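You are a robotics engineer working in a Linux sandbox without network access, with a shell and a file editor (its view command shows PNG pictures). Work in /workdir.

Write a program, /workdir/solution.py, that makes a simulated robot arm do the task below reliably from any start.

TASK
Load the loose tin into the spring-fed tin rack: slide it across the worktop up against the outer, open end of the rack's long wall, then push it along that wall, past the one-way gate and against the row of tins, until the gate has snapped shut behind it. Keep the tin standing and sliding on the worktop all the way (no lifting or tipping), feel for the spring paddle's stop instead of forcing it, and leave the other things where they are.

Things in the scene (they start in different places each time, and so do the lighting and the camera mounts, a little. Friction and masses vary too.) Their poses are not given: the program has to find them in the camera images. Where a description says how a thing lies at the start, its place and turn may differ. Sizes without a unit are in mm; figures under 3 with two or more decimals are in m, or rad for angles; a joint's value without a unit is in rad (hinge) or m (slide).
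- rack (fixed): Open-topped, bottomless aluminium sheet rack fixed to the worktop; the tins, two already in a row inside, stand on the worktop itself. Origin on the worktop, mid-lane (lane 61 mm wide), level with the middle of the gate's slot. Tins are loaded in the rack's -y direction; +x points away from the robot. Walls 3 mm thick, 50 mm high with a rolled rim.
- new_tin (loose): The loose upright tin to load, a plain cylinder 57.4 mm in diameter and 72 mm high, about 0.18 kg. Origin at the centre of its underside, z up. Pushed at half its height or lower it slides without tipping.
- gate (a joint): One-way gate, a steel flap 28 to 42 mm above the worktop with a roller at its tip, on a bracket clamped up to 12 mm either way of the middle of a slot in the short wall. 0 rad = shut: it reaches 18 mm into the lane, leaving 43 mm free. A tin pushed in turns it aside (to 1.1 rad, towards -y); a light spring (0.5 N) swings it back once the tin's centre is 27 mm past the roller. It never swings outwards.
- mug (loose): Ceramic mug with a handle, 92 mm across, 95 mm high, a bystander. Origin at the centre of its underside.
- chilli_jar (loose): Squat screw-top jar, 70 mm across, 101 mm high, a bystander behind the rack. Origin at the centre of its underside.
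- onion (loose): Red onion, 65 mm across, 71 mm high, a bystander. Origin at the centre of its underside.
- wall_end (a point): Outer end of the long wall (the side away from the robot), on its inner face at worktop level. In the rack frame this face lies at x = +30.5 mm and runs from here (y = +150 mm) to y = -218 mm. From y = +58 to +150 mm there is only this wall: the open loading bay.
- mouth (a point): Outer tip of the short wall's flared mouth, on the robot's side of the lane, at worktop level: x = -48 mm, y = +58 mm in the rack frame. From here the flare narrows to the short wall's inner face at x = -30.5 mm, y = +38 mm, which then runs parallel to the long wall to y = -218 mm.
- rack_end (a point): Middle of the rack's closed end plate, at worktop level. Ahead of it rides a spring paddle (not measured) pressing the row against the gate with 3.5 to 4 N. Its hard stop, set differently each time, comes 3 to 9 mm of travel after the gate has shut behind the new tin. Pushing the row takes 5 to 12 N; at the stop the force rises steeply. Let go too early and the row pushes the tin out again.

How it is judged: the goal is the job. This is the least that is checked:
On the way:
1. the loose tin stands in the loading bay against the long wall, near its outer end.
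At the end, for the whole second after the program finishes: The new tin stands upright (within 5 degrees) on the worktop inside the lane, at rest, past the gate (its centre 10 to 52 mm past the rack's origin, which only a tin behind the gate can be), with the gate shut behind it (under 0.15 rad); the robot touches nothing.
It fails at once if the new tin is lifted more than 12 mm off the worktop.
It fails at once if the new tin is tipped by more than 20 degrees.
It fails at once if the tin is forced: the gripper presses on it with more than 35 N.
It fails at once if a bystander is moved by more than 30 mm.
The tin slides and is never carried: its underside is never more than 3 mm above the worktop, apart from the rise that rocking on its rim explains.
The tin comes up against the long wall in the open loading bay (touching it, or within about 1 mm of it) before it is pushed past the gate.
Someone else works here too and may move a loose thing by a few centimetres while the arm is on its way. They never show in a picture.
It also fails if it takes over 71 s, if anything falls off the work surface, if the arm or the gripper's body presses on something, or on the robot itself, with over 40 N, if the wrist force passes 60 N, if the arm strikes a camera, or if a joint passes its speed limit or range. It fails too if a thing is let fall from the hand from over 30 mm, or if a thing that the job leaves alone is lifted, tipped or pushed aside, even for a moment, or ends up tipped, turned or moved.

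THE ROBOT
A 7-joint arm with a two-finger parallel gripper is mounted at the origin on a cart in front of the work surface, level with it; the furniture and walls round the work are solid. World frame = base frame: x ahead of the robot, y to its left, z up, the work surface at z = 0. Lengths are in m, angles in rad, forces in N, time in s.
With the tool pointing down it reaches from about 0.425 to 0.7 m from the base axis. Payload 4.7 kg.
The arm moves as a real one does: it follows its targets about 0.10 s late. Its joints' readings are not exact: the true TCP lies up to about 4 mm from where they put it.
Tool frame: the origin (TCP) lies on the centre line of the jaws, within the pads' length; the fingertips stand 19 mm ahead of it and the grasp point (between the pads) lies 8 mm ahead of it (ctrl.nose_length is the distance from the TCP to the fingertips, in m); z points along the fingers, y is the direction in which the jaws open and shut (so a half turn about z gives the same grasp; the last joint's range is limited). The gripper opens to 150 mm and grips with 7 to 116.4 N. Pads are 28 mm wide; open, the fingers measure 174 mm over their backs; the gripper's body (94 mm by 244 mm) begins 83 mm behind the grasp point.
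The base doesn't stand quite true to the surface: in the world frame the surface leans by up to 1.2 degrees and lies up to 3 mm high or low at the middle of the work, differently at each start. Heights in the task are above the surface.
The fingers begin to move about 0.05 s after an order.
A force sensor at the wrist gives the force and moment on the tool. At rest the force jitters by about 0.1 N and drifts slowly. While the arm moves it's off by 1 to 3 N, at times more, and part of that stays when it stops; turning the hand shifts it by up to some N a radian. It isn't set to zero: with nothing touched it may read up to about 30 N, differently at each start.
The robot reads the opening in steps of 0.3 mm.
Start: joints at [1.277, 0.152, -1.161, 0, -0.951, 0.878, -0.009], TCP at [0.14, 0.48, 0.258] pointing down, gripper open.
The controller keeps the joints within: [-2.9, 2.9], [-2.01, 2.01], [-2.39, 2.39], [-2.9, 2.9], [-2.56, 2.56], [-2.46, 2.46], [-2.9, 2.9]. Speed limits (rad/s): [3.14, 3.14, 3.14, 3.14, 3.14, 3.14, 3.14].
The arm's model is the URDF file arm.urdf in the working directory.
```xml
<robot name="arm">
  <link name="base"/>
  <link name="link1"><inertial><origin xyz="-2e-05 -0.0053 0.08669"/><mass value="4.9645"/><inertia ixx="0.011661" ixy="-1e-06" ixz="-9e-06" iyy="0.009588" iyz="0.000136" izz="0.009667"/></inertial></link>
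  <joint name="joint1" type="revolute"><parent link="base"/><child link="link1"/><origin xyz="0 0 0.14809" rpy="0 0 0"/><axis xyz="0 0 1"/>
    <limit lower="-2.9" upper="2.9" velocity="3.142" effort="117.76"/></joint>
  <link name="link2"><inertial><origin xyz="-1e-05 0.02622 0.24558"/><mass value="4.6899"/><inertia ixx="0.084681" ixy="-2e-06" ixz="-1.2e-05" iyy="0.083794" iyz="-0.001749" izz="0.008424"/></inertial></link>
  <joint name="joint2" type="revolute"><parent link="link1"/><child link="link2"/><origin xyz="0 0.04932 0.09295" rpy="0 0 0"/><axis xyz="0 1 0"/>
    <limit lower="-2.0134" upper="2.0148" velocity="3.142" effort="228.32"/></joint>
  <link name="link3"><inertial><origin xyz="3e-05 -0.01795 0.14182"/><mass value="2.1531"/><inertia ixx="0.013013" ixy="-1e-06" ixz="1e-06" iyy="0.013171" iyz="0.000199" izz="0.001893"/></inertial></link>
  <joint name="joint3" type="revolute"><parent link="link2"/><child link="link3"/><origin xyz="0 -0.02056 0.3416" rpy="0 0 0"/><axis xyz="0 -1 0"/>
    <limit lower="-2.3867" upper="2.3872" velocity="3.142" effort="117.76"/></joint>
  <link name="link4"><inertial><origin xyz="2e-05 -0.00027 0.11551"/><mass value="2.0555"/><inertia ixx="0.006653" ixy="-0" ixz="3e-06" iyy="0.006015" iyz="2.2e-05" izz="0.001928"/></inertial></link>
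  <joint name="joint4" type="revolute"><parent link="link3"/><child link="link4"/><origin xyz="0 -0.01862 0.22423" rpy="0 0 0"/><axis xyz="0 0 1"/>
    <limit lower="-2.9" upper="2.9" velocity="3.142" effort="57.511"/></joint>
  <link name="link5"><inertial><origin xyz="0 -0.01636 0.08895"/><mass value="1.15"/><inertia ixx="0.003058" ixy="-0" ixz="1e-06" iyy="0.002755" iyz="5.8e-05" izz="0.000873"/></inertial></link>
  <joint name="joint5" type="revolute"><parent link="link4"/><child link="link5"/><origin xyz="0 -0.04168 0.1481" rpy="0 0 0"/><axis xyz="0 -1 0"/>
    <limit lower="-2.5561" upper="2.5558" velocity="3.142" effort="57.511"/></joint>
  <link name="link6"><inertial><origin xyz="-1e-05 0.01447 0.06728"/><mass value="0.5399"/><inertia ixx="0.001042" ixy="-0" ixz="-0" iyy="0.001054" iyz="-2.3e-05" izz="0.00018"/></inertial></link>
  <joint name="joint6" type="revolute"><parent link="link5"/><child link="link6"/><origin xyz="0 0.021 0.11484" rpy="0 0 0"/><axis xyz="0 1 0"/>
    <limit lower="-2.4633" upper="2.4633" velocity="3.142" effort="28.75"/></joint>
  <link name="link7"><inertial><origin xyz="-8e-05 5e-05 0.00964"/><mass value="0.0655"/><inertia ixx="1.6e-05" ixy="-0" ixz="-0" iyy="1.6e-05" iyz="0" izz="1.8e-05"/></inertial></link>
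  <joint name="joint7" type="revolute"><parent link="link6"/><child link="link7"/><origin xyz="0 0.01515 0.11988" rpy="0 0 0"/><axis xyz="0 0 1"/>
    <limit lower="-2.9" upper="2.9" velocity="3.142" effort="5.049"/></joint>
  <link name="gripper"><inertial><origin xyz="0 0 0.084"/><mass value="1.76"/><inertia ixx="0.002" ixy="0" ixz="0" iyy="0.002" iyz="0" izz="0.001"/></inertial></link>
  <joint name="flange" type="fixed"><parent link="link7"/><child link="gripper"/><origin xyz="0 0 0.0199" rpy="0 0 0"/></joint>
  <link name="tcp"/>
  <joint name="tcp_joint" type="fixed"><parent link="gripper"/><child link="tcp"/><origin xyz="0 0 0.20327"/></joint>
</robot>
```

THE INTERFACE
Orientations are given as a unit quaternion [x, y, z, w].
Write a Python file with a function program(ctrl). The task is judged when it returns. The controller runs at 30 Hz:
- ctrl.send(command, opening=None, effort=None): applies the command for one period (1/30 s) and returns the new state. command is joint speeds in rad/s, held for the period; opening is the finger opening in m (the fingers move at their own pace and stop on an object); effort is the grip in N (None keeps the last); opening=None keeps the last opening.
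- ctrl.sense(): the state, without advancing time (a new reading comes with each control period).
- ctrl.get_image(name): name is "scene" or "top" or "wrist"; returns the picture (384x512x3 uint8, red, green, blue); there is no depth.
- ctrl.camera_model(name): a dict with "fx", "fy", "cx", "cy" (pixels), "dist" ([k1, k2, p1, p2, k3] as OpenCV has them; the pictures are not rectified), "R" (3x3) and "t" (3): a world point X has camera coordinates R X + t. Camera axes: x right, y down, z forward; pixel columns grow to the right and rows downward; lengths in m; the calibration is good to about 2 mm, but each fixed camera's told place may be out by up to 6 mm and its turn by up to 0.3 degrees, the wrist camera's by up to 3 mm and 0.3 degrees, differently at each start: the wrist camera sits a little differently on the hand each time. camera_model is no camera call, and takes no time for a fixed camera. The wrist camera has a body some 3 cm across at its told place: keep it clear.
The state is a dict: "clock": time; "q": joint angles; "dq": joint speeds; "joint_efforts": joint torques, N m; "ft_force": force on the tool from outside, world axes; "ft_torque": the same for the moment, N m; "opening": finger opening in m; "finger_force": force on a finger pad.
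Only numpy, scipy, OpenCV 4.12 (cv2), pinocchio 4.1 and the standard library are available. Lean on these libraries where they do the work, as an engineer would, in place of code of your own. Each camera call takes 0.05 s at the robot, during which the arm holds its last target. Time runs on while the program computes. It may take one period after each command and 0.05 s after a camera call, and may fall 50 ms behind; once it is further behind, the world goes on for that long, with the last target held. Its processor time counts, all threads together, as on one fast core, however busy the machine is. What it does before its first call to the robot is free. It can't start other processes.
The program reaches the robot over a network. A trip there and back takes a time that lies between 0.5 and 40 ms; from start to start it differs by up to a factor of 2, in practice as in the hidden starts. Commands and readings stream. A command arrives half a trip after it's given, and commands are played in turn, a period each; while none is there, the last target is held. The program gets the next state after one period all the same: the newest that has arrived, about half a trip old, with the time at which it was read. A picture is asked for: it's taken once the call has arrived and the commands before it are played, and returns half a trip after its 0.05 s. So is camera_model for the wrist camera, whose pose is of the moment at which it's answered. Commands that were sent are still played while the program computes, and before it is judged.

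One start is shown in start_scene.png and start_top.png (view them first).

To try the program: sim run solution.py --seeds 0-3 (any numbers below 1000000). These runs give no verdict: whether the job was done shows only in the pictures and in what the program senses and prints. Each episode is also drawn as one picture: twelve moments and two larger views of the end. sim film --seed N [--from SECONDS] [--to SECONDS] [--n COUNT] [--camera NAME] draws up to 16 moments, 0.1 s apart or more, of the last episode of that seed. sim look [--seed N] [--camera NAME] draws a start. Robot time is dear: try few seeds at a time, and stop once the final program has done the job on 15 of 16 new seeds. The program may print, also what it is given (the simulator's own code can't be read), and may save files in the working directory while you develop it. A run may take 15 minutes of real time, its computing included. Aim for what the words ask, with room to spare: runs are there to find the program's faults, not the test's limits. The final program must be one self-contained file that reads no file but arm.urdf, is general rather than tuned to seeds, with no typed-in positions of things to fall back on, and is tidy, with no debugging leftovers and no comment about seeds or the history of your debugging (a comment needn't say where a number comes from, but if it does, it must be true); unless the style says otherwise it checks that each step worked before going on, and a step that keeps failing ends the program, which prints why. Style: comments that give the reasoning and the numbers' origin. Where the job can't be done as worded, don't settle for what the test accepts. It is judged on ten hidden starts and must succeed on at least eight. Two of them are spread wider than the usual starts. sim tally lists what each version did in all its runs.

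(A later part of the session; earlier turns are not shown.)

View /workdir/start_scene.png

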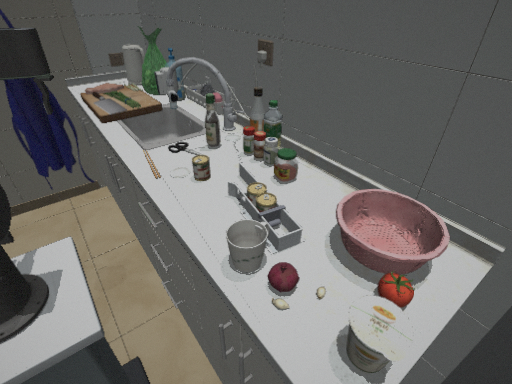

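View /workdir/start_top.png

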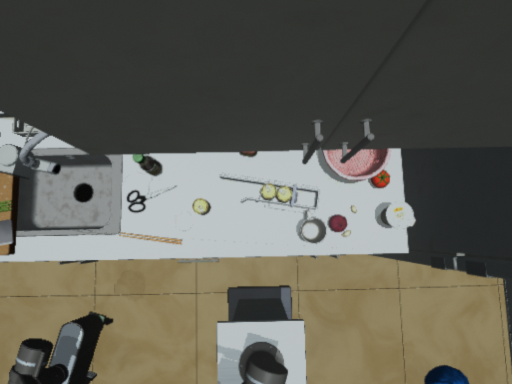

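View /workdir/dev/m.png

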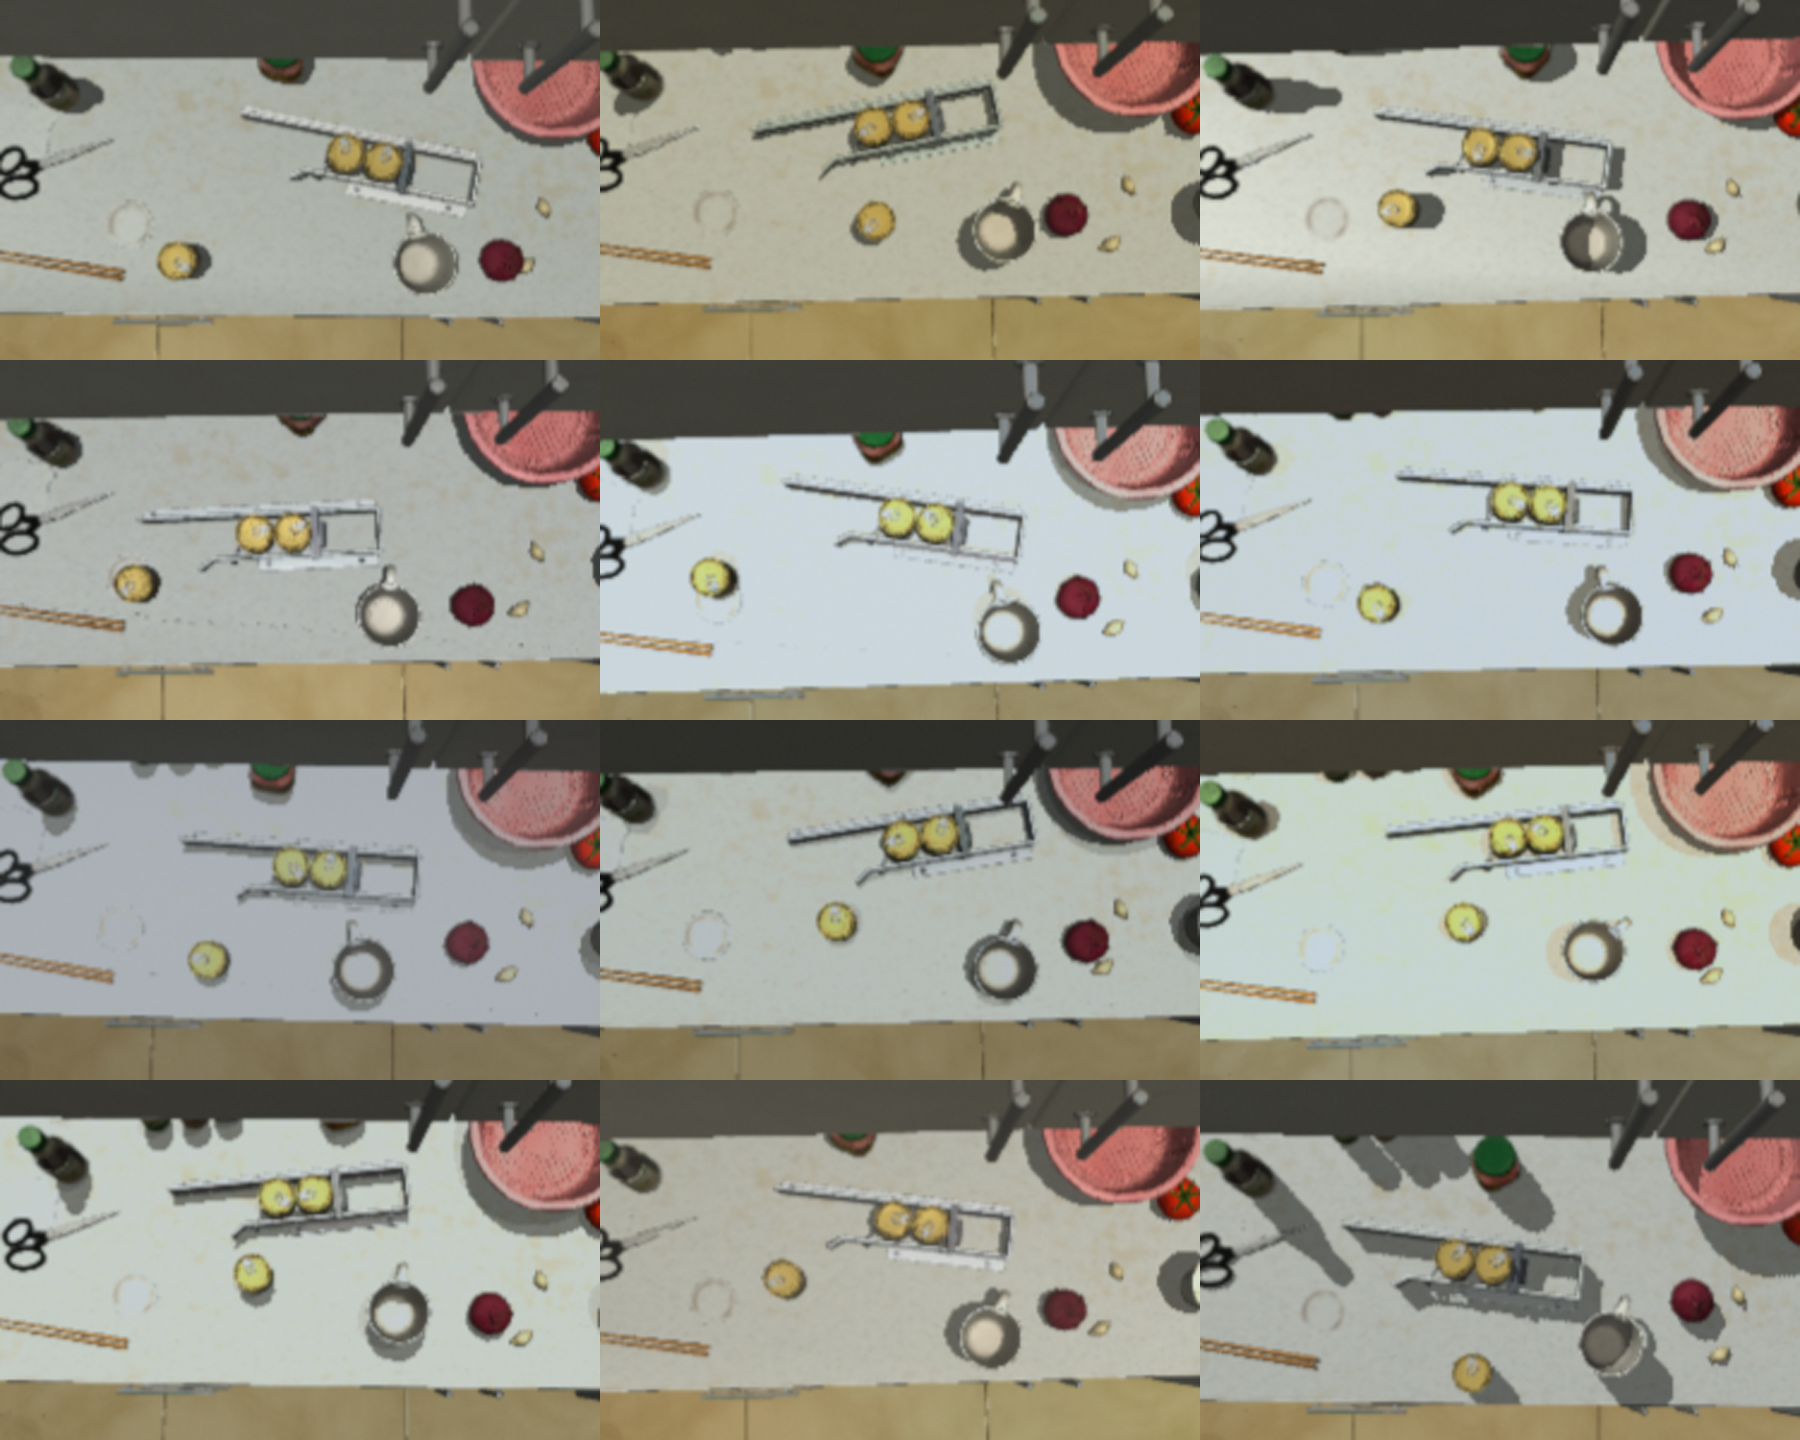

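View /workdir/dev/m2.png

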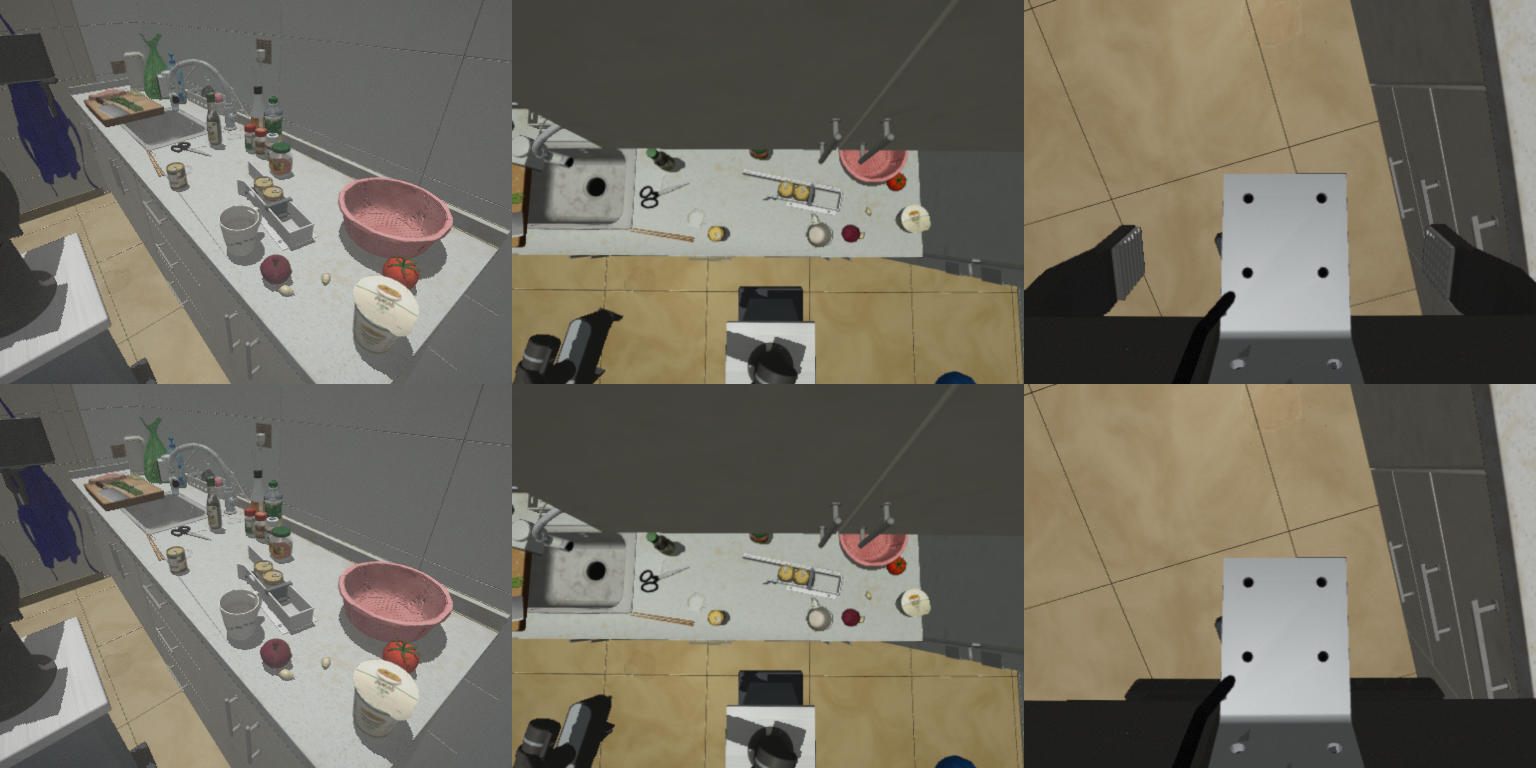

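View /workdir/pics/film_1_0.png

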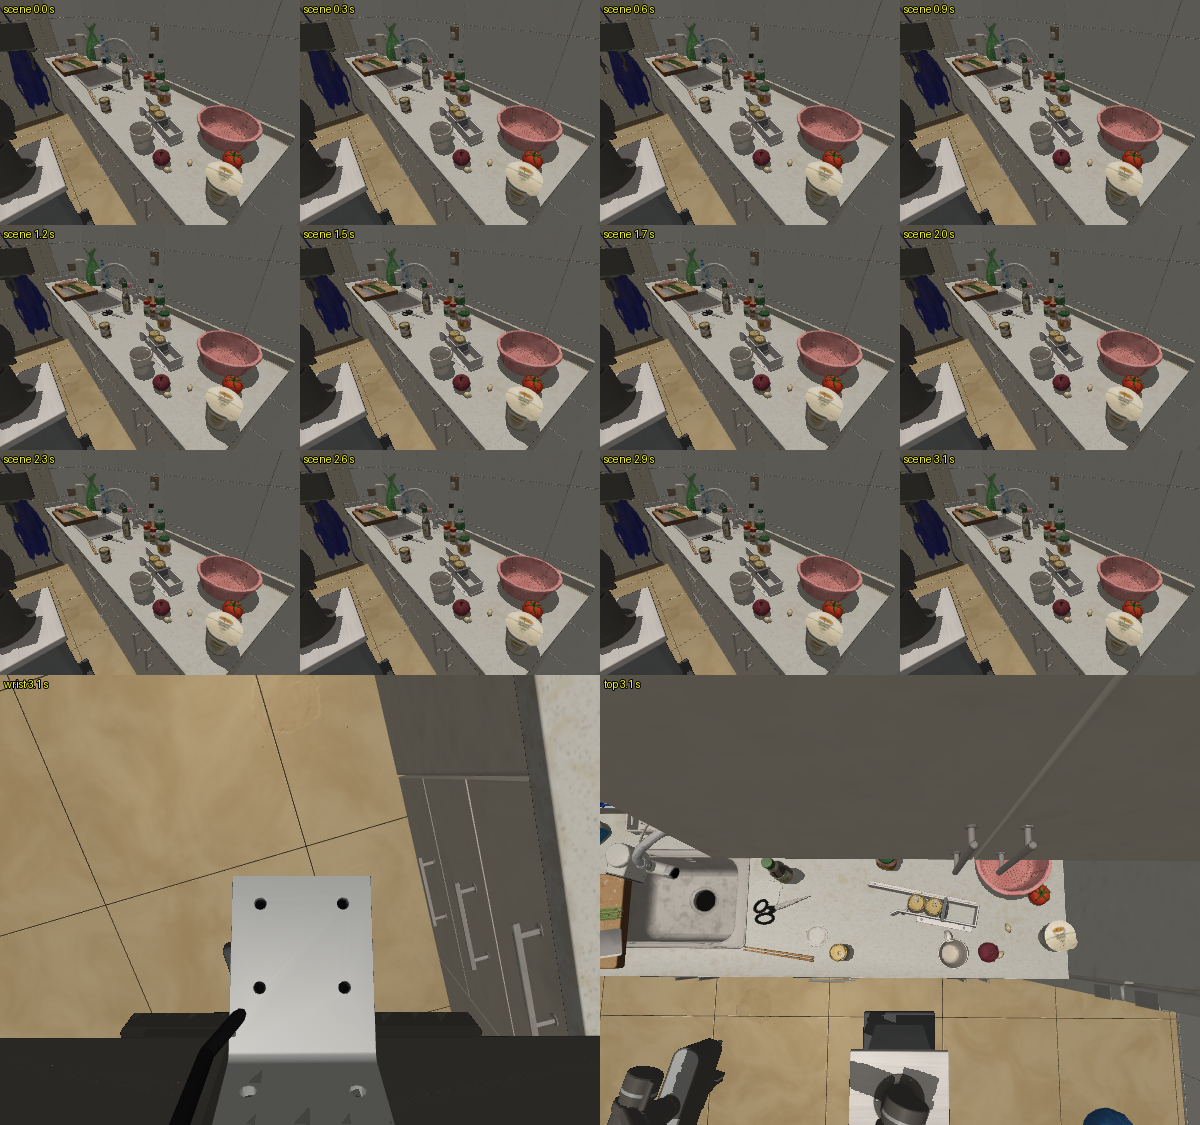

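```bash
cd /workdir; cat > dev/probe1.py <<'E'
import numpy as np, pickle, glob, cv2
import pinocchio as pin
DT=1/30
m=pin.buildModelFromUrdf('arm.urdf');dd=m.createData();F=m.getFrameId('tcp')
def fk(q):
    pin.framesForwardKinematics(m,dd,q);return dd.oMf[F].copy()
def rot(h):
    c,s=np.cos(h),np.sin(h)
    return np.array([[-c,-s,0],[-s,c,0],[0,0,-1.]])
def ik(q,p,R,n=3):
    q=q.copy()
    for _ in range(n):
        T=fk(q);J=pin.computeFrameJacobian(m,dd,q,F,pin.LOCAL_WORLD_ALIGNED)
        e=np.r_[p-T.translation,pin.log3(R@T.rotation.T),-0.03*(q[4]+q[5])]
        q+=np.linalg.solve(np.vstack([J,[0,0,0,0,1,1,0]]),e)
    return q
def back(c,uv,z):
    K=np.array([[c['fx'],0,c['cx']],[0,c['fy'],c['cy']],[0,0,1]])
    n=cv2.undistortPoints(np.array(uv,float).reshape(-1,1,2),K,c['dist']).reshape(-1,2)
    d=np.c_[n,np.ones(len(n))]@c['R'];o=-c['R'].T@c['t']
    return o+d*((z-o[2])/d[:,2])[:,None]
def program(ctrl):
    d={}
    def snap(k,n): d[k]=(ctrl.get_image(n),ctrl.camera_model(n),ctrl.sense())
    snap('top','top');snap('scene','scene');snap('wrist','wrist')
    hsv=cv2.cvtColor(d['top'][0],cv2.COLOR_RGB2HSV)
    mk=cv2.inRange(hsv,(15,70,80),(40,255,255))
    n,l,st,ce=cv2.connectedComponentsWithStats(mk)
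    P=back(d['top'][1],ce,0.072)
    c=[(st[i,4],P[i]) for i in range(1,n) if 60<st[i,4]<500 and .4<P[i,0]<.75 and abs(P[i,1])<.33]
    print(c)
    tin=min(c,key=lambda a:a[1][0])[1];row=np.mean([a[1] for a in c if a[1] is not tin],0)
    q=ctrl.sense()['q'].copy();T=fk(q)
    cur=np.r_[T.translation,np.arctan2(-T.rotation[1,0],-T.rotation[0,0])]
    log=[]
    def move(g,dur,op=None,polar=False):
        nonlocal q,cur
        N=int(dur/DT);g=np.array(g,float)
        f=lambda p:np.r_[np.hypot(p[0],p[1]),np.arctan2(p[1],p[0]),p[2:]]
        for i in range(1,N+13):
            u=min(1,i/N);u=u**3*(10-15*u+6*u*u)
            p=f(cur)+(f(g)-f(cur))*u;p=np.r_[p[0]*np.cos(p[1]),p[0]*np.sin(p[1]),p[2:]]
            qn=ik(q,p[:3],rot(p[3]));v=np.clip((qn-q)/DT,-2,2);q=q+v*DT
            s=ctrl.send(v,opening=op,effort=20);log.append((q.copy(),s))
        cur=g;print(np.round(s['q']-q,4),np.round(s['ft_force'],2),np.round(q,2))
    k=len(glob.glob('dev/p1_*.pkl'))
    move([tin[0]-.079,tin[1],.16,0],2.5,0.04);snap('tin','wrist');snap('tin_top','top')
    move([row[0]-.09,row[1]+.08,.16,0],1.5);snap('rack','wrist')
    move([row[0]-.09,row[1]+.13,.12,0],1);snap('rack2','wrist')
    move([row[0]-.13,row[1]+.08,.22,0],1);snap('rack3','wrist')
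    if k==0:
        move([.36,-.37,.30,-.63],2.5,0.04);snap('g0','scene')
        move([.36,-.37,.30,.94],1.5,0.04);snap('g1','scene')
        move([.36,-.37,.30,.94],.5,0.0);snap('g2','scene')
        move([.36,-.37,.30,-.63],1.5,0.0);snap('g3','scene')
        move([.36,-.37,.30,-2.2],1.5,0.0);snap('g4','scene')
        move([.36,-.37,.30,-1.4],1.,0.1);snap('g5','scene')
    d['log']=log
    pickle.dump(d,open(f'dev/p1_{k}.pkl','wb'))
if __name__=='__main__':
    q=np.array([1.277,0.152,-1.161,0,-0.951,0.878,-0.009]);q[0]=0
    for r in (.5,.42,.36,.32,.5,.6,.7):
      for z in (.04,.16):
        q=ik(q,np.array([r,0,z]),rot(0),100);fk(q)
        print(r,z,q.round(2),[dd.oMi[i].translation[[0,2]].round(2) for i in (3,4,5,6)])
E
python3 dev/probe1.py
```

```text
0.5 0.04 [-0.01  0.21 -1.63 -0.   -0.65  0.65 -0.01] [array([0.07, 0.57]), array([0.29, 0.51]), array([0.43, 0.47]), array([0.5 , 0.38])]
0.5 0.16 [-0.01  0.14 -1.42 -0.   -0.79  0.79 -0.01] [array([0.05, 0.58]), array([0.27, 0.58]), array([0.42, 0.58]), array([0.5, 0.5])]
0.42 0.04 [-0.01 -0.01 -1.88 -0.   -0.64  0.64 -0.01] [array([-0.  ,  0.58]), array([0.21, 0.52]), array([0.35, 0.48]), array([0.42, 0.38])]
0.42 0.16 [-0.01 -0.1  -1.66  0.   -0.79  0.79 -0.01] [array([-0.03,  0.58]), array([0.19, 0.58]), array([0.34, 0.58]), array([0.42, 0.5 ])]
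0.36 0.04 [-0.01 -0.2  -2.05  0.   -0.65  0.65 -0.01] [array([-0.07,  0.58]), array([0.15, 0.51]), array([0.29, 0.47]), array([0.36, 0.38])]
0.36 0.16 [-0.01 -0.28 -1.82 -0.   -0.8   0.8  -0.01] [array([-0.09,  0.57]), array([0.13, 0.58]), array([0.28, 0.58]), array([0.36, 0.5 ])]
0.32 0.04 [-0.01 -0.33 -2.15 -0.   -0.66  0.66 -0.01] [array([-0.11,  0.56]), array([0.11, 0.51]), array([0.25, 0.47]), array([0.32, 0.38])]
0.32 0.16 [-0.01 -0.41 -1.91 -0.   -0.82  0.82 -0.01] [array([-0.14,  0.55]), array([0.09, 0.57]), array([0.24, 0.58]), array([0.32, 0.5 ])]
0.5 0.04 [-0.01  0.21 -1.63  0.   -0.65  0.65 -0.01] [array([0.07, 0.57]), array([0.29, 0.51]), array([0.43, 0.47]), array([0.5 , 0.38])]
0.5 0.16 [-0.01  0.14 -1.42 -0.   -0.79  0.79 -0.01] [array([0.05, 0.58]), array([0.27, 0.58]), array([0.42, 0.58]), array([0.5, 0.5])]
0.6 0.04 [-0.01  0.49 -1.27 -0.   -0.69  0.69 -0.01] [array([0.16, 0.54]), array([0.38, 0.5 ]), array([0.53, 0.47]), array([0.6 , 0.38])]
0.6 0.16 [-0.01  0.44 -1.05 -0.   -0.83  0.83 -0.01] [array([0.14, 0.55]), array([0.37, 0.57]), array([0.52, 0.58]), array([0.6, 0.5])]
0.7 0.04 [-0.01  0.81 -0.79 -0.   -0.77  0.77 -0.01] [array([0.25, 0.48]), array([0.47, 0.47]), array([0.62, 0.47]), array([0.7 , 0.38])]
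0.7 0.16 [-0.01  0.82 -0.48 -0.   -0.92  0.92 -0.01] [array([0.25, 0.47]), array([0.47, 0.53]), array([0.61, 0.57]), array([0.7, 0.5])]
```

```bash
cd /workdir; sim run dev/probe1.py --seeds 0; python3 -c "
import cv2,numpy as np,pickle
d=pickle.load(open('dev/p1_0.pkl','rb'))
g=[cv2.resize(d['g%d'%i][0][0:280,100:420],None,fx=2,fy=2,interpolation=cv2.INTER_CUBIC) for i in range(6)]
im=np.vstack([np.hstack(g[:3]),np.hstack(g[3:])])[:,:,::-1]
cv2.imwrite('dev/m.png',(255*(im/255.)**.6).astype('uint8'))
g=[cv2.resize(d[k][0],None,fx=1.8,fy=1.8,interpolation=cv2.INTER_CUBIC) for k in ('tin','rack','rack2','rack3')]
cv2.imwrite('dev/m2.png',np.vstack([np.hstack(g[:2]),np.hstack(g[2:])])[:,:,::-1])
"
```

View /workdir/dev/m.png

View /workdir/dev/m2.png

```text
seed 0: ran (20.65 s)
  peaks (forces smoothed over 0.04 s; joint_speed as a share of its limit): {'wrist_N': 3.9, 'joint_speed': 0.62}
  printed:
    [(np.int32(370), array([ 0.62089146, -0.07992078,  0.072     ])), (np.int32(182), array([0.47000108, 0.19665571, 0.072     ]))]
    [-0.0008 -0.0068  0.0001 -0.0053  0.0049  0.0044  0.0002] [  4.56   5.38 -11.26] [ 0.46 -0.05 -1.61  0.   -0.79  0.79  0.46]
    [ 0.0044 -0.0069 -0.0001 -0.0038  0.0052  0.004  -0.    ] [  4.55   5.12 -11.68] [-0.01  0.23 -1.32 -0.   -0.8   0.8  -0.01]
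    [ 0.0018 -0.0068  0.0002 -0.0037  0.0049  0.0044  0.    ] [  4.41   5.62 -11.24] [ 0.09  0.25 -1.39  0.   -0.75  0.75  0.09]
    [-0.0003 -0.0065 -0.0006 -0.0048  0.0049  0.0069  0.0001] [  4.56   4.97 -11.22] [-0.01  0.1  -1.31 -0.   -0.86  0.86 -0.01]
    [-0.0004 -0.0067  0.0001 -0.0048  0.0049  0.0043  0.0001] [  4.38   4.37 -11.18] [-0.81  0.22 -0.99  0.   -0.97  0.97 -0.18]
    [ 0.003  -0.0067  0.0001 -0.0048  0.0049  0.0043 -0.    ] [  3.98   6.46 -11.26] [-0.81  0.22 -0.99 -0.   -0.97  0.97 -1.75]
    [-0.001  -0.0067  0.0001 -0.0048  0.0049  0.0044 -0.    ] [  3.65   6.39 -11.16] [-0.81  0.22 -0.99 -0.   -0.97  0.97 -1.75]
    [-0.0011 -0.0067  0.0001 -0.0038  0.0049  0.0044  0.0028] [  4.24   4.64 -11.35] [-0.81  0.22 -0.99  0.   -0.97  0.97 -0.18]
    [-0.001  -0.0067  0.0001 -0.0038  0.0049  0.0044  0.0001] [  2.46   3.66 -11.47] [-0.81  0.22 -0.99 -0.   -0.97  0.97  1.39]
    [-0.001  -0.0067  0.0001 -0.0038  0.0049  0.0044 -0.0028] [  3.42   3.77 -11.27] [-0.81  0.22 -0.99 -0.   -0.97  0.97  0.59]
seed 0 drawn, picture: /workdir/pics/film_2_0.png
1 run
```

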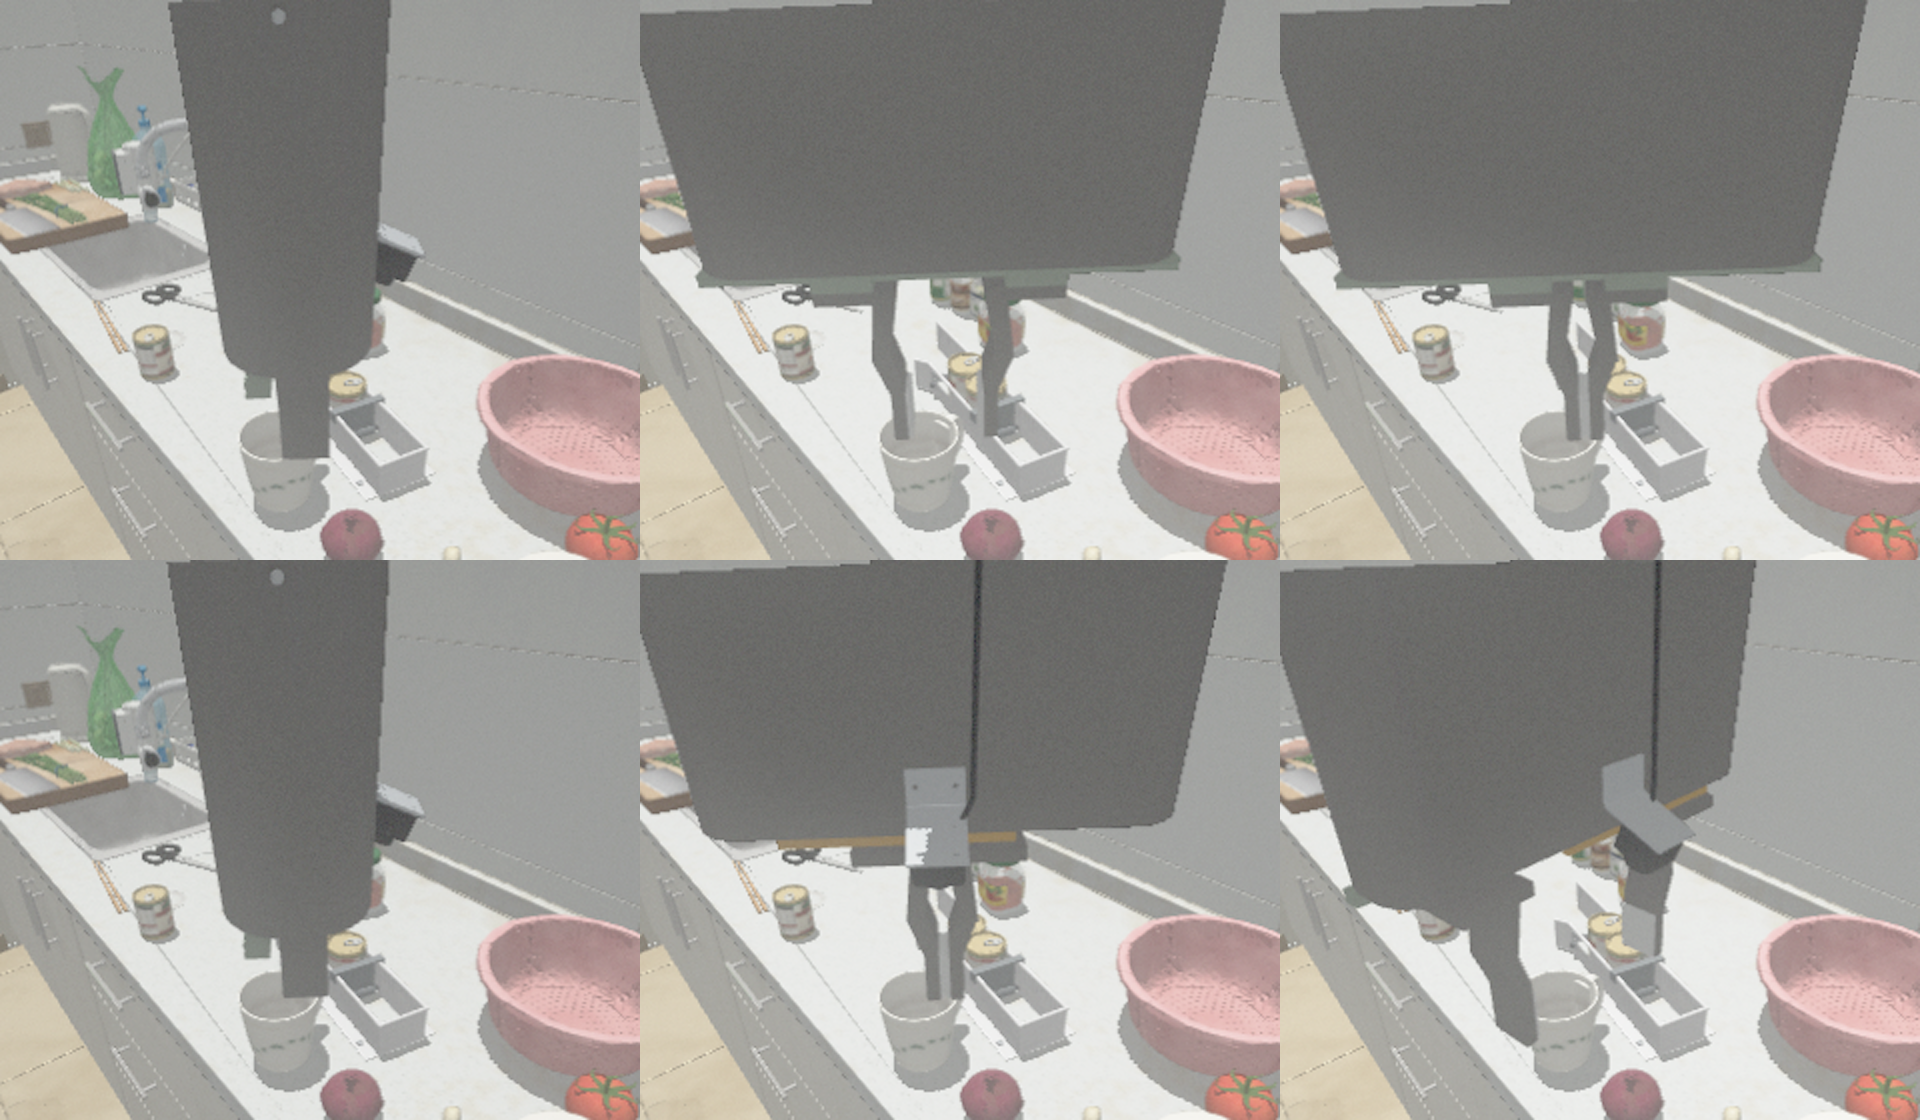

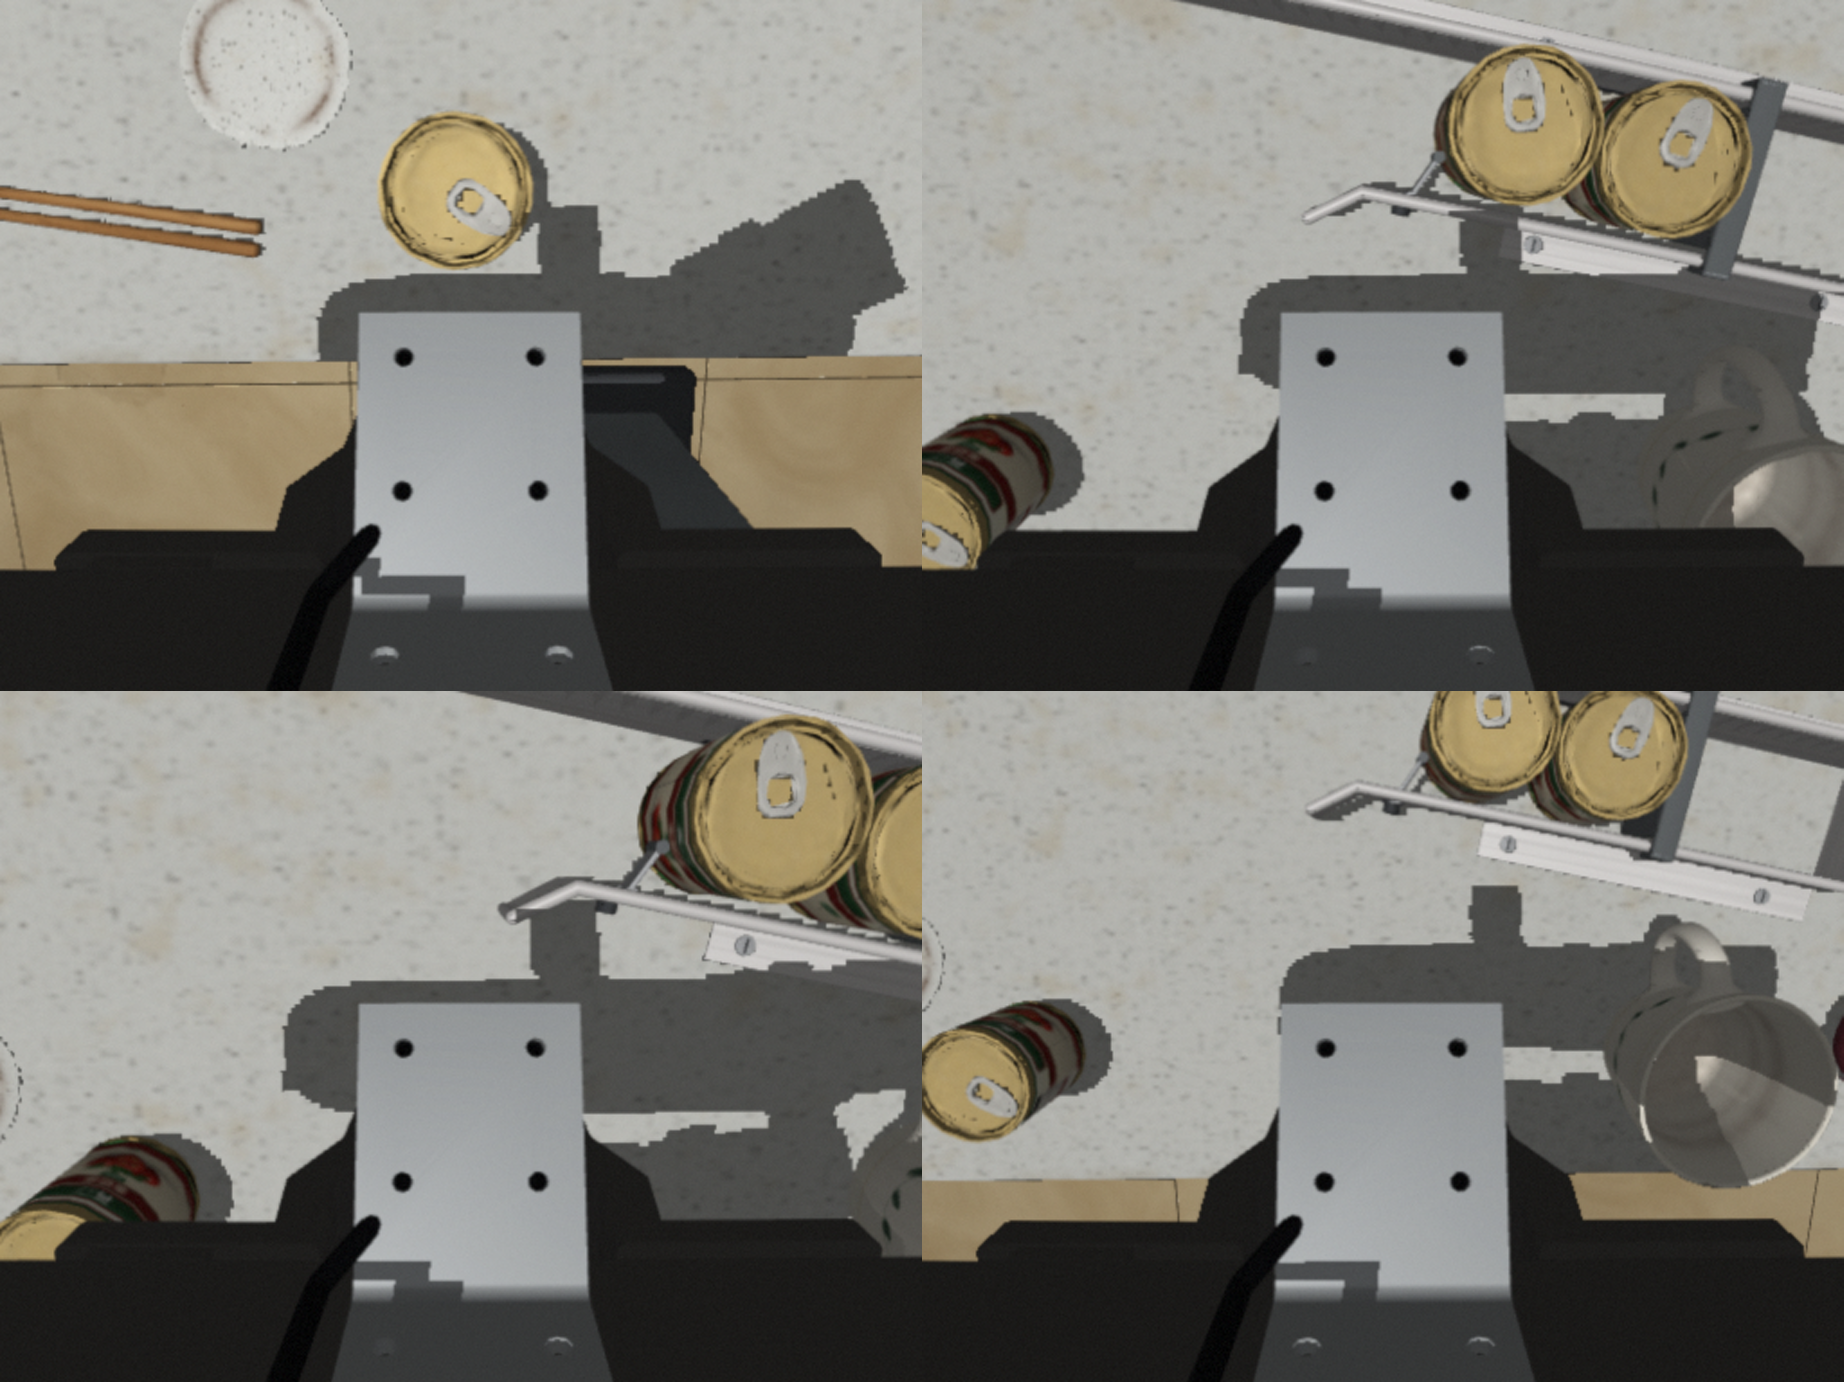

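```bash
cd /workdir; cat > dev/u.py <<'E'
import cv2,numpy as np,pickle,sys
sys.path.insert(0,'dev');sys.path.insert(0,'.')
from probe1 import fk,back
np.set_printoptions(precision=4,suppress=True,linewidth=170)
def proj(c,X):
    Y=X@c['R'].T+c['t'];n=Y[...,:2]/Y[...,2:];n=n*(1+c['dist'][0]*(n**2).sum(-1,keepdims=True))
    return n*[c['fx'],c['fy']]+[c['cx'],c['cy']]
def warp(im,c,X):
    uv=proj(c,X).astype('float32');return cv2.remap(im,uv[...,0],uv[...,1],cv2.INTER_CUBIC)
def tile(g,n):
    g=list(g)
    while len(g)%n:g.append(g[0]*0)
    return np.vstack([np.hstack(g[i:i+n]) for i in range(0,len(g),n)])
E
python3 -c "import matplotlib" ; python3 -c "
from dev.u import *
d=pickle.load(open('dev/p1_0.pkl','rb'))
out=[]
for k,ax,off in (('g3',0,-.012),('g2',1,.014),('g4',1,-.014)):
    im,c,s=d[k];T=fk(s['q']);print(T.rotation.T@(-c['R'].T@c['t']-T.translation))
    a,z=np.meshgrid(np.arange(-400,200)*.0003,np.arange(-500,150)*.0003)
    X=np.zeros(a.shape+(3,));X[...,ax]=a;X[...,1-ax]=off;X[...,2]=z
    o=(255*(warp(im,c,X@T.rotation.T+T.translation)/255)**.6).astype('uint8')
    for i in range(-12,7): cv2.line(o,(int(400+i*33.33),0),(int(400+i*33.33),650),(255,0,0) if i==0 else (0,160,0),1)
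    for i in range(-15,5): cv2.line(o,(0,int(500+i*33.33)),(600,int(500+i*33.33)),(255,0,0) if i==0 else (0,160,0),1)
    out.append(o)
cv2.imwrite('dev/m.png',np.hstack(out)[...,::-1])
L=d['log']
for i in list(range(0,20,2))+list(range(20,200,4)): print(i,L[i][1]['clock'],(L[i][1]['q']-L[max(i-3,0)][0]),L[i][1]['dq'][:2],L[i][1]['ft_force'].round(1))
for k in ('wrist','tin','rack','rack2','rack3'):
    im,c,s=d[k];T=fk(s['q']);print(T.rotation.T@(-c['R'].T@c['t']-T.translation),cv2.Rodrigues(c['R']@T.rotation)[0].ravel(),s['q'])
"
```

View /workdir/dev/m.png

```text
[-0.0047 -0.2892 -0.2034]
[ 0.2889 -0.0044 -0.2031]
[-0.2892  0.0038 -0.2034]
0 0.2 [-0.0038  0.0095  0.0124  0.0045 -0.0087  0.0015 -0.0027] [-0.      0.0009] [  3.1   6.5 -11.4]
2 0.2667 [-0.0037  0.0081  0.0112  0.0043 -0.0063  0.0017 -0.0023] [ 0.0087 -0.0646] [  2.6   5.9 -13.6]
4 0.3333 [-0.0025  0.0028  0.0108  0.0017 -0.0009  0.0001 -0.001 ] [ 0.0114 -0.0908] [ 3.2  7.8 -9.5]
6 0.4 [-0.0012 -0.0002  0.0095 -0.0003  0.0006  0.0001 -0.0003] [-0.0014 -0.0545] [  3.    6.9 -10.2]
8 0.4667 [ 0.0012 -0.0017  0.0068 -0.0014  0.0013  0.0013  0.    ] [-0.0073 -0.0552] [  3.1   6.4 -11.4]
10 0.5333 [ 0.005  -0.0032  0.0049 -0.0022  0.0023  0.002   0.0002] [-0.0184 -0.0611] [  3.1   7.1 -12. ]
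12 0.6 [ 0.0061 -0.0045  0.0034 -0.0022  0.003   0.0025 -0.0009] [-0.1703 -0.063 ] [  1.3   7.  -11.1]
14 0.6667 [ 0.0044 -0.0052  0.0023 -0.0033  0.0036  0.0029 -0.0006] [-0.1945 -0.0666] [  2.8   7.5 -10.5]
16 0.7333 [ 0.0033 -0.0058  0.0016 -0.0034  0.0039  0.0033 -0.0004] [-0.2482 -0.0768] [  1.6   6.2 -11.2]
18 0.8 [ 0.002  -0.0062  0.0011 -0.0038  0.0043  0.0042 -0.0003] [-0.2968 -0.0845] [  2.2   7.4 -11.8]
20 0.8667 [ 0.0011 -0.0064  0.0008 -0.004   0.0044  0.0059 -0.0003] [-0.3401 -0.0934] [  2.7   6.2 -12. ]
24 1.0 [ 0.0006 -0.0065  0.0009 -0.004   0.0043  0.0092 -0.0006] [-0.4272 -0.1127] [  3.6   7.2 -12.2]
28 1.1333 [ 0.0008 -0.0064  0.0012 -0.0041  0.0044  0.0093 -0.0009] [-0.5063 -0.1281] [  4.4   8.  -11.4]
32 1.2667 [ 0.0012 -0.0064  0.0015 -0.0041  0.0044  0.0094 -0.0013] [-0.5683 -0.1378] [  3.1   7.3 -11.4]
36 1.4 [ 0.0015 -0.0064  0.0017 -0.0041  0.0044  0.0095 -0.0016] [-0.6066 -0.1433] [  4.2   9.  -12.1]
40 1.5333 [ 0.0017 -0.0064  0.0018 -0.0041  0.0044  0.0096 -0.0018] [-0.6206 -0.1382] [  3.4   7.6 -12.1]
44 1.6667 [ 0.0017 -0.0065  0.0018 -0.0042  0.0043  0.0096 -0.002 ] [-0.6025 -0.1304] [  5.9   4.8 -10.9]
48 1.8 [ 0.0016 -0.0067  0.0018 -0.0041  0.0043  0.0097 -0.0021] [-0.5628 -0.1181] [  3.5   6.8 -11.8]
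52 1.9333 [-0.0002 -0.0068  0.0017 -0.0041  0.0042  0.0097 -0.0021] [-0.5124 -0.0985] [  6.5   5.7 -10.7]
56 2.0667 [-0.0056 -0.007   0.0015 -0.0041  0.0042  0.0097 -0.002 ] [-0.4624 -0.0815] [  5.2   4.5 -11.9]
60 2.2 [-0.0103 -0.0072  0.0013 -0.0051  0.0042  0.0098 -0.001 ] [-0.2857 -0.0596] [  2.1   6.7 -10.9]
64 2.3333 [-0.0084 -0.0071  0.001  -0.0053  0.0044  0.0081 -0.0008] [-0.1755 -0.0387] [  5.1   6.5 -11.3]
68 2.4667 [-0.0048 -0.0069  0.0007 -0.0054  0.0046  0.0064 -0.0006] [-0.0874 -0.0207] [  4.7   5.4 -11.3]
72 2.6 [-0.0021 -0.0068  0.0005 -0.0053  0.0048  0.0055 -0.0003] [-0.0237 -0.0066] [  4.5   4.9 -11.3]
76 2.7333 [-0.0009 -0.0068  0.0003 -0.0053  0.0049  0.0049  0.    ] [ 0.0004 -0.0024] [  4.6   5.6 -11.5]
80 2.8667 [-0.0008 -0.0068  0.0002 -0.0053  0.005   0.0046  0.0002] [0.0013 0.0013] [  4.5   5.3 -11.2]
84 3.0 [-0.0008 -0.0068  0.0002 -0.0053  0.005   0.0045  0.0002] [0.0007 0.0001] [  4.6   5.1 -11.3]
88 3.25 [-0.0008 -0.0068  0.0001 -0.0053  0.005   0.0044  0.0002] [-0.0016  0.0008] [  4.7   5.3 -11.2]
92 3.3833 [ 0.0004 -0.0075 -0.0006 -0.0053  0.0049  0.0044  0.0009] [0.0002 0.0005] [  4.5   5.4 -11.6]
96 3.5167 [ 0.0106 -0.0113 -0.0066 -0.0039  0.0047  0.0051 -0.0011] [-0.1426  0.1016] [  1.3  12.5 -11.9]
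100 3.65 [ 0.0061 -0.0099 -0.007  -0.0044  0.0044  0.0127 -0.0035] [-0.3398  0.2097] [  2.    6.7 -12.4]
104 3.7833 [ 0.0043 -0.0095 -0.0053 -0.0045  0.0053  0.0076 -0.0025] [-0.4624  0.2679] [ 4.4  5.6 -9.9]
108 3.9167 [ 0.0045 -0.0097 -0.006  -0.0045  0.0058  0.0071 -0.0016] [-0.549   0.3227] [  5.    6.1 -12.8]
112 4.05 [ 0.0051 -0.01   -0.0066 -0.0046  0.0072  0.0057 -0.0008] [-0.5765  0.3396] [  5.2   5.4 -10.7]
116 4.1833 [ 0.0051 -0.0101 -0.007  -0.0046  0.0093  0.0035 -0.    ] [-0.5353  0.3165] [  5.7   2.8 -11. ]
120 4.3167 [ 0.0039 -0.0099 -0.0072 -0.0047  0.0111 -0.0006  0.0003] [-0.4523  0.2531] [  5.3   5.1 -11.1]
124 4.45 [-0.0043 -0.0096 -0.0071 -0.0047  0.0112 -0.0049  0.0002] [-0.3811  0.1682] [  6.3   6.  -12.5]
128 4.5833 [-0.0065 -0.0088 -0.0049 -0.0088  0.0085 -0.0007  0.0022] [-0.0877  0.0799] [  5.1   3.3 -11.4]
132 4.7167 [-0.0022 -0.0078 -0.0024 -0.0038  0.0067  0.0017  0.001 ] [-0.0039  0.0167] [  4.5   5.3 -11.2]
136 4.85 [-0.0009 -0.0072 -0.0008 -0.0038  0.0058  0.0031 -0.    ] [0.0146 0.0024] [  4.6   4.8 -11.5]
140 4.9833 [ 0.0016 -0.007  -0.0003 -0.0038  0.0054  0.0037 -0.0001] [0.0231 0.0035] [  4.8   5.4 -11.3]
144 5.175 [ 0.0076 -0.0068 -0.     -0.0038  0.0051  0.0041 -0.0001] [ 0.0359 -0.0002] [  4.2   4.3 -11.6]
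148 5.3083 [ 0.0042 -0.0067  0.0002 -0.0039  0.0049  0.0043 -0.0003] [-0.0241  0.0023] [  4.7   4.5 -11.8]
152 5.4417 [-0.001  -0.0067  0.0045 -0.0039  0.0024  0.0069 -0.0002] [0.0182 0.0112] [  4.2   5.  -10.9]
156 5.575 [-0.0092 -0.0071  0.0085 -0.0039  0.0021  0.0102 -0.0001] [0.0744 0.034 ] [ 4.4  4.9 -9.8]
160 5.7083 [-0.0118 -0.0066  0.005  -0.0038  0.003   0.0078 -0.0004] [0.2172 0.0373] [  5.2   2.3 -10.1]
164 5.8417 [-0.0016 -0.0065  0.0027 -0.0037  0.0036  0.0065 -0.0009] [0.2542 0.0398] [  5.3   5.3 -12.1]
168 5.975 [ 0.0057 -0.0067  0.0015 -0.0037  0.0038  0.0059 -0.0026] [0.0493 0.0304] [  4.8   5.7 -11. ]
172 6.1083 [ 0.0034 -0.0067  0.0009 -0.0035  0.0042  0.0053 -0.0017] [0.0411 0.0102] [  4.5   7.1 -11.5]
176 6.2417 [ 0.0016 -0.0068  0.0005 -0.0038  0.0048  0.0047 -0.0006] [0.0074 0.0002] [  4.3   5.7 -11.4]
180 6.375 [ 0.0017 -0.0068  0.0004 -0.0038  0.0049  0.0045 -0.0001] [0.0038 0.0011] [  4.9   5.1 -11.6]
184 6.5083 [ 0.0018 -0.0068  0.0003 -0.0038  0.0049  0.0044  0.    ] [-0.0005 -0.0007] [  4.2   5.1 -11.3]
188 6.7083 [ 0.0004 -0.0068  0.0002 -0.0038  0.0049  0.0044  0.0001] [-0.0101 -0.0004] [  4.6   5.6 -11.2]
192 6.8417 [-0.0005 -0.0036 -0.0006 -0.0037  0.007   0.0024  0.001 ] [-0.0421 -0.01  ] [  4.8   5.8 -11.2]
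196 6.975 [-0.0008 -0.0015 -0.0052 -0.0037  0.0081 -0.0017  0.0004] [-0.1088 -0.2041] [  5.1   5.8 -10.9]
[-0.0786  0.0002 -0.1829] [ 0.1964 -0.196   1.5614] [ 1.2777  0.1584 -1.1607  0.0045 -0.956   0.8738 -0.0093]
[-0.0786  0.0002 -0.1829] [ 0.1964 -0.196   1.5614] [ 0.4547 -0.0539 -1.6129 -0.0053 -0.7829  0.7922  0.4557]
[-0.0786  0.0002 -0.1829] [ 0.1964 -0.1961  1.5614] [-0.0022  0.2189 -1.3202 -0.0038 -0.7927  0.8019 -0.0086]
[-0.0786  0.0002 -0.1829] [ 0.1964 -0.196   1.5614] [ 0.0866  0.2397 -1.3922 -0.0038 -0.7464  0.7558  0.0855]
[-0.0786  0.0002 -0.1829] [ 0.1964 -0.196   1.5614] [-0.0093  0.0983 -1.3129 -0.0048 -0.8574  0.8691 -0.0092]
Traceback (most recent call last):
  File "<string>", line 1, in <module>
    import matplotlib
ModuleNotFoundError: No module named 'matplotlib'
```

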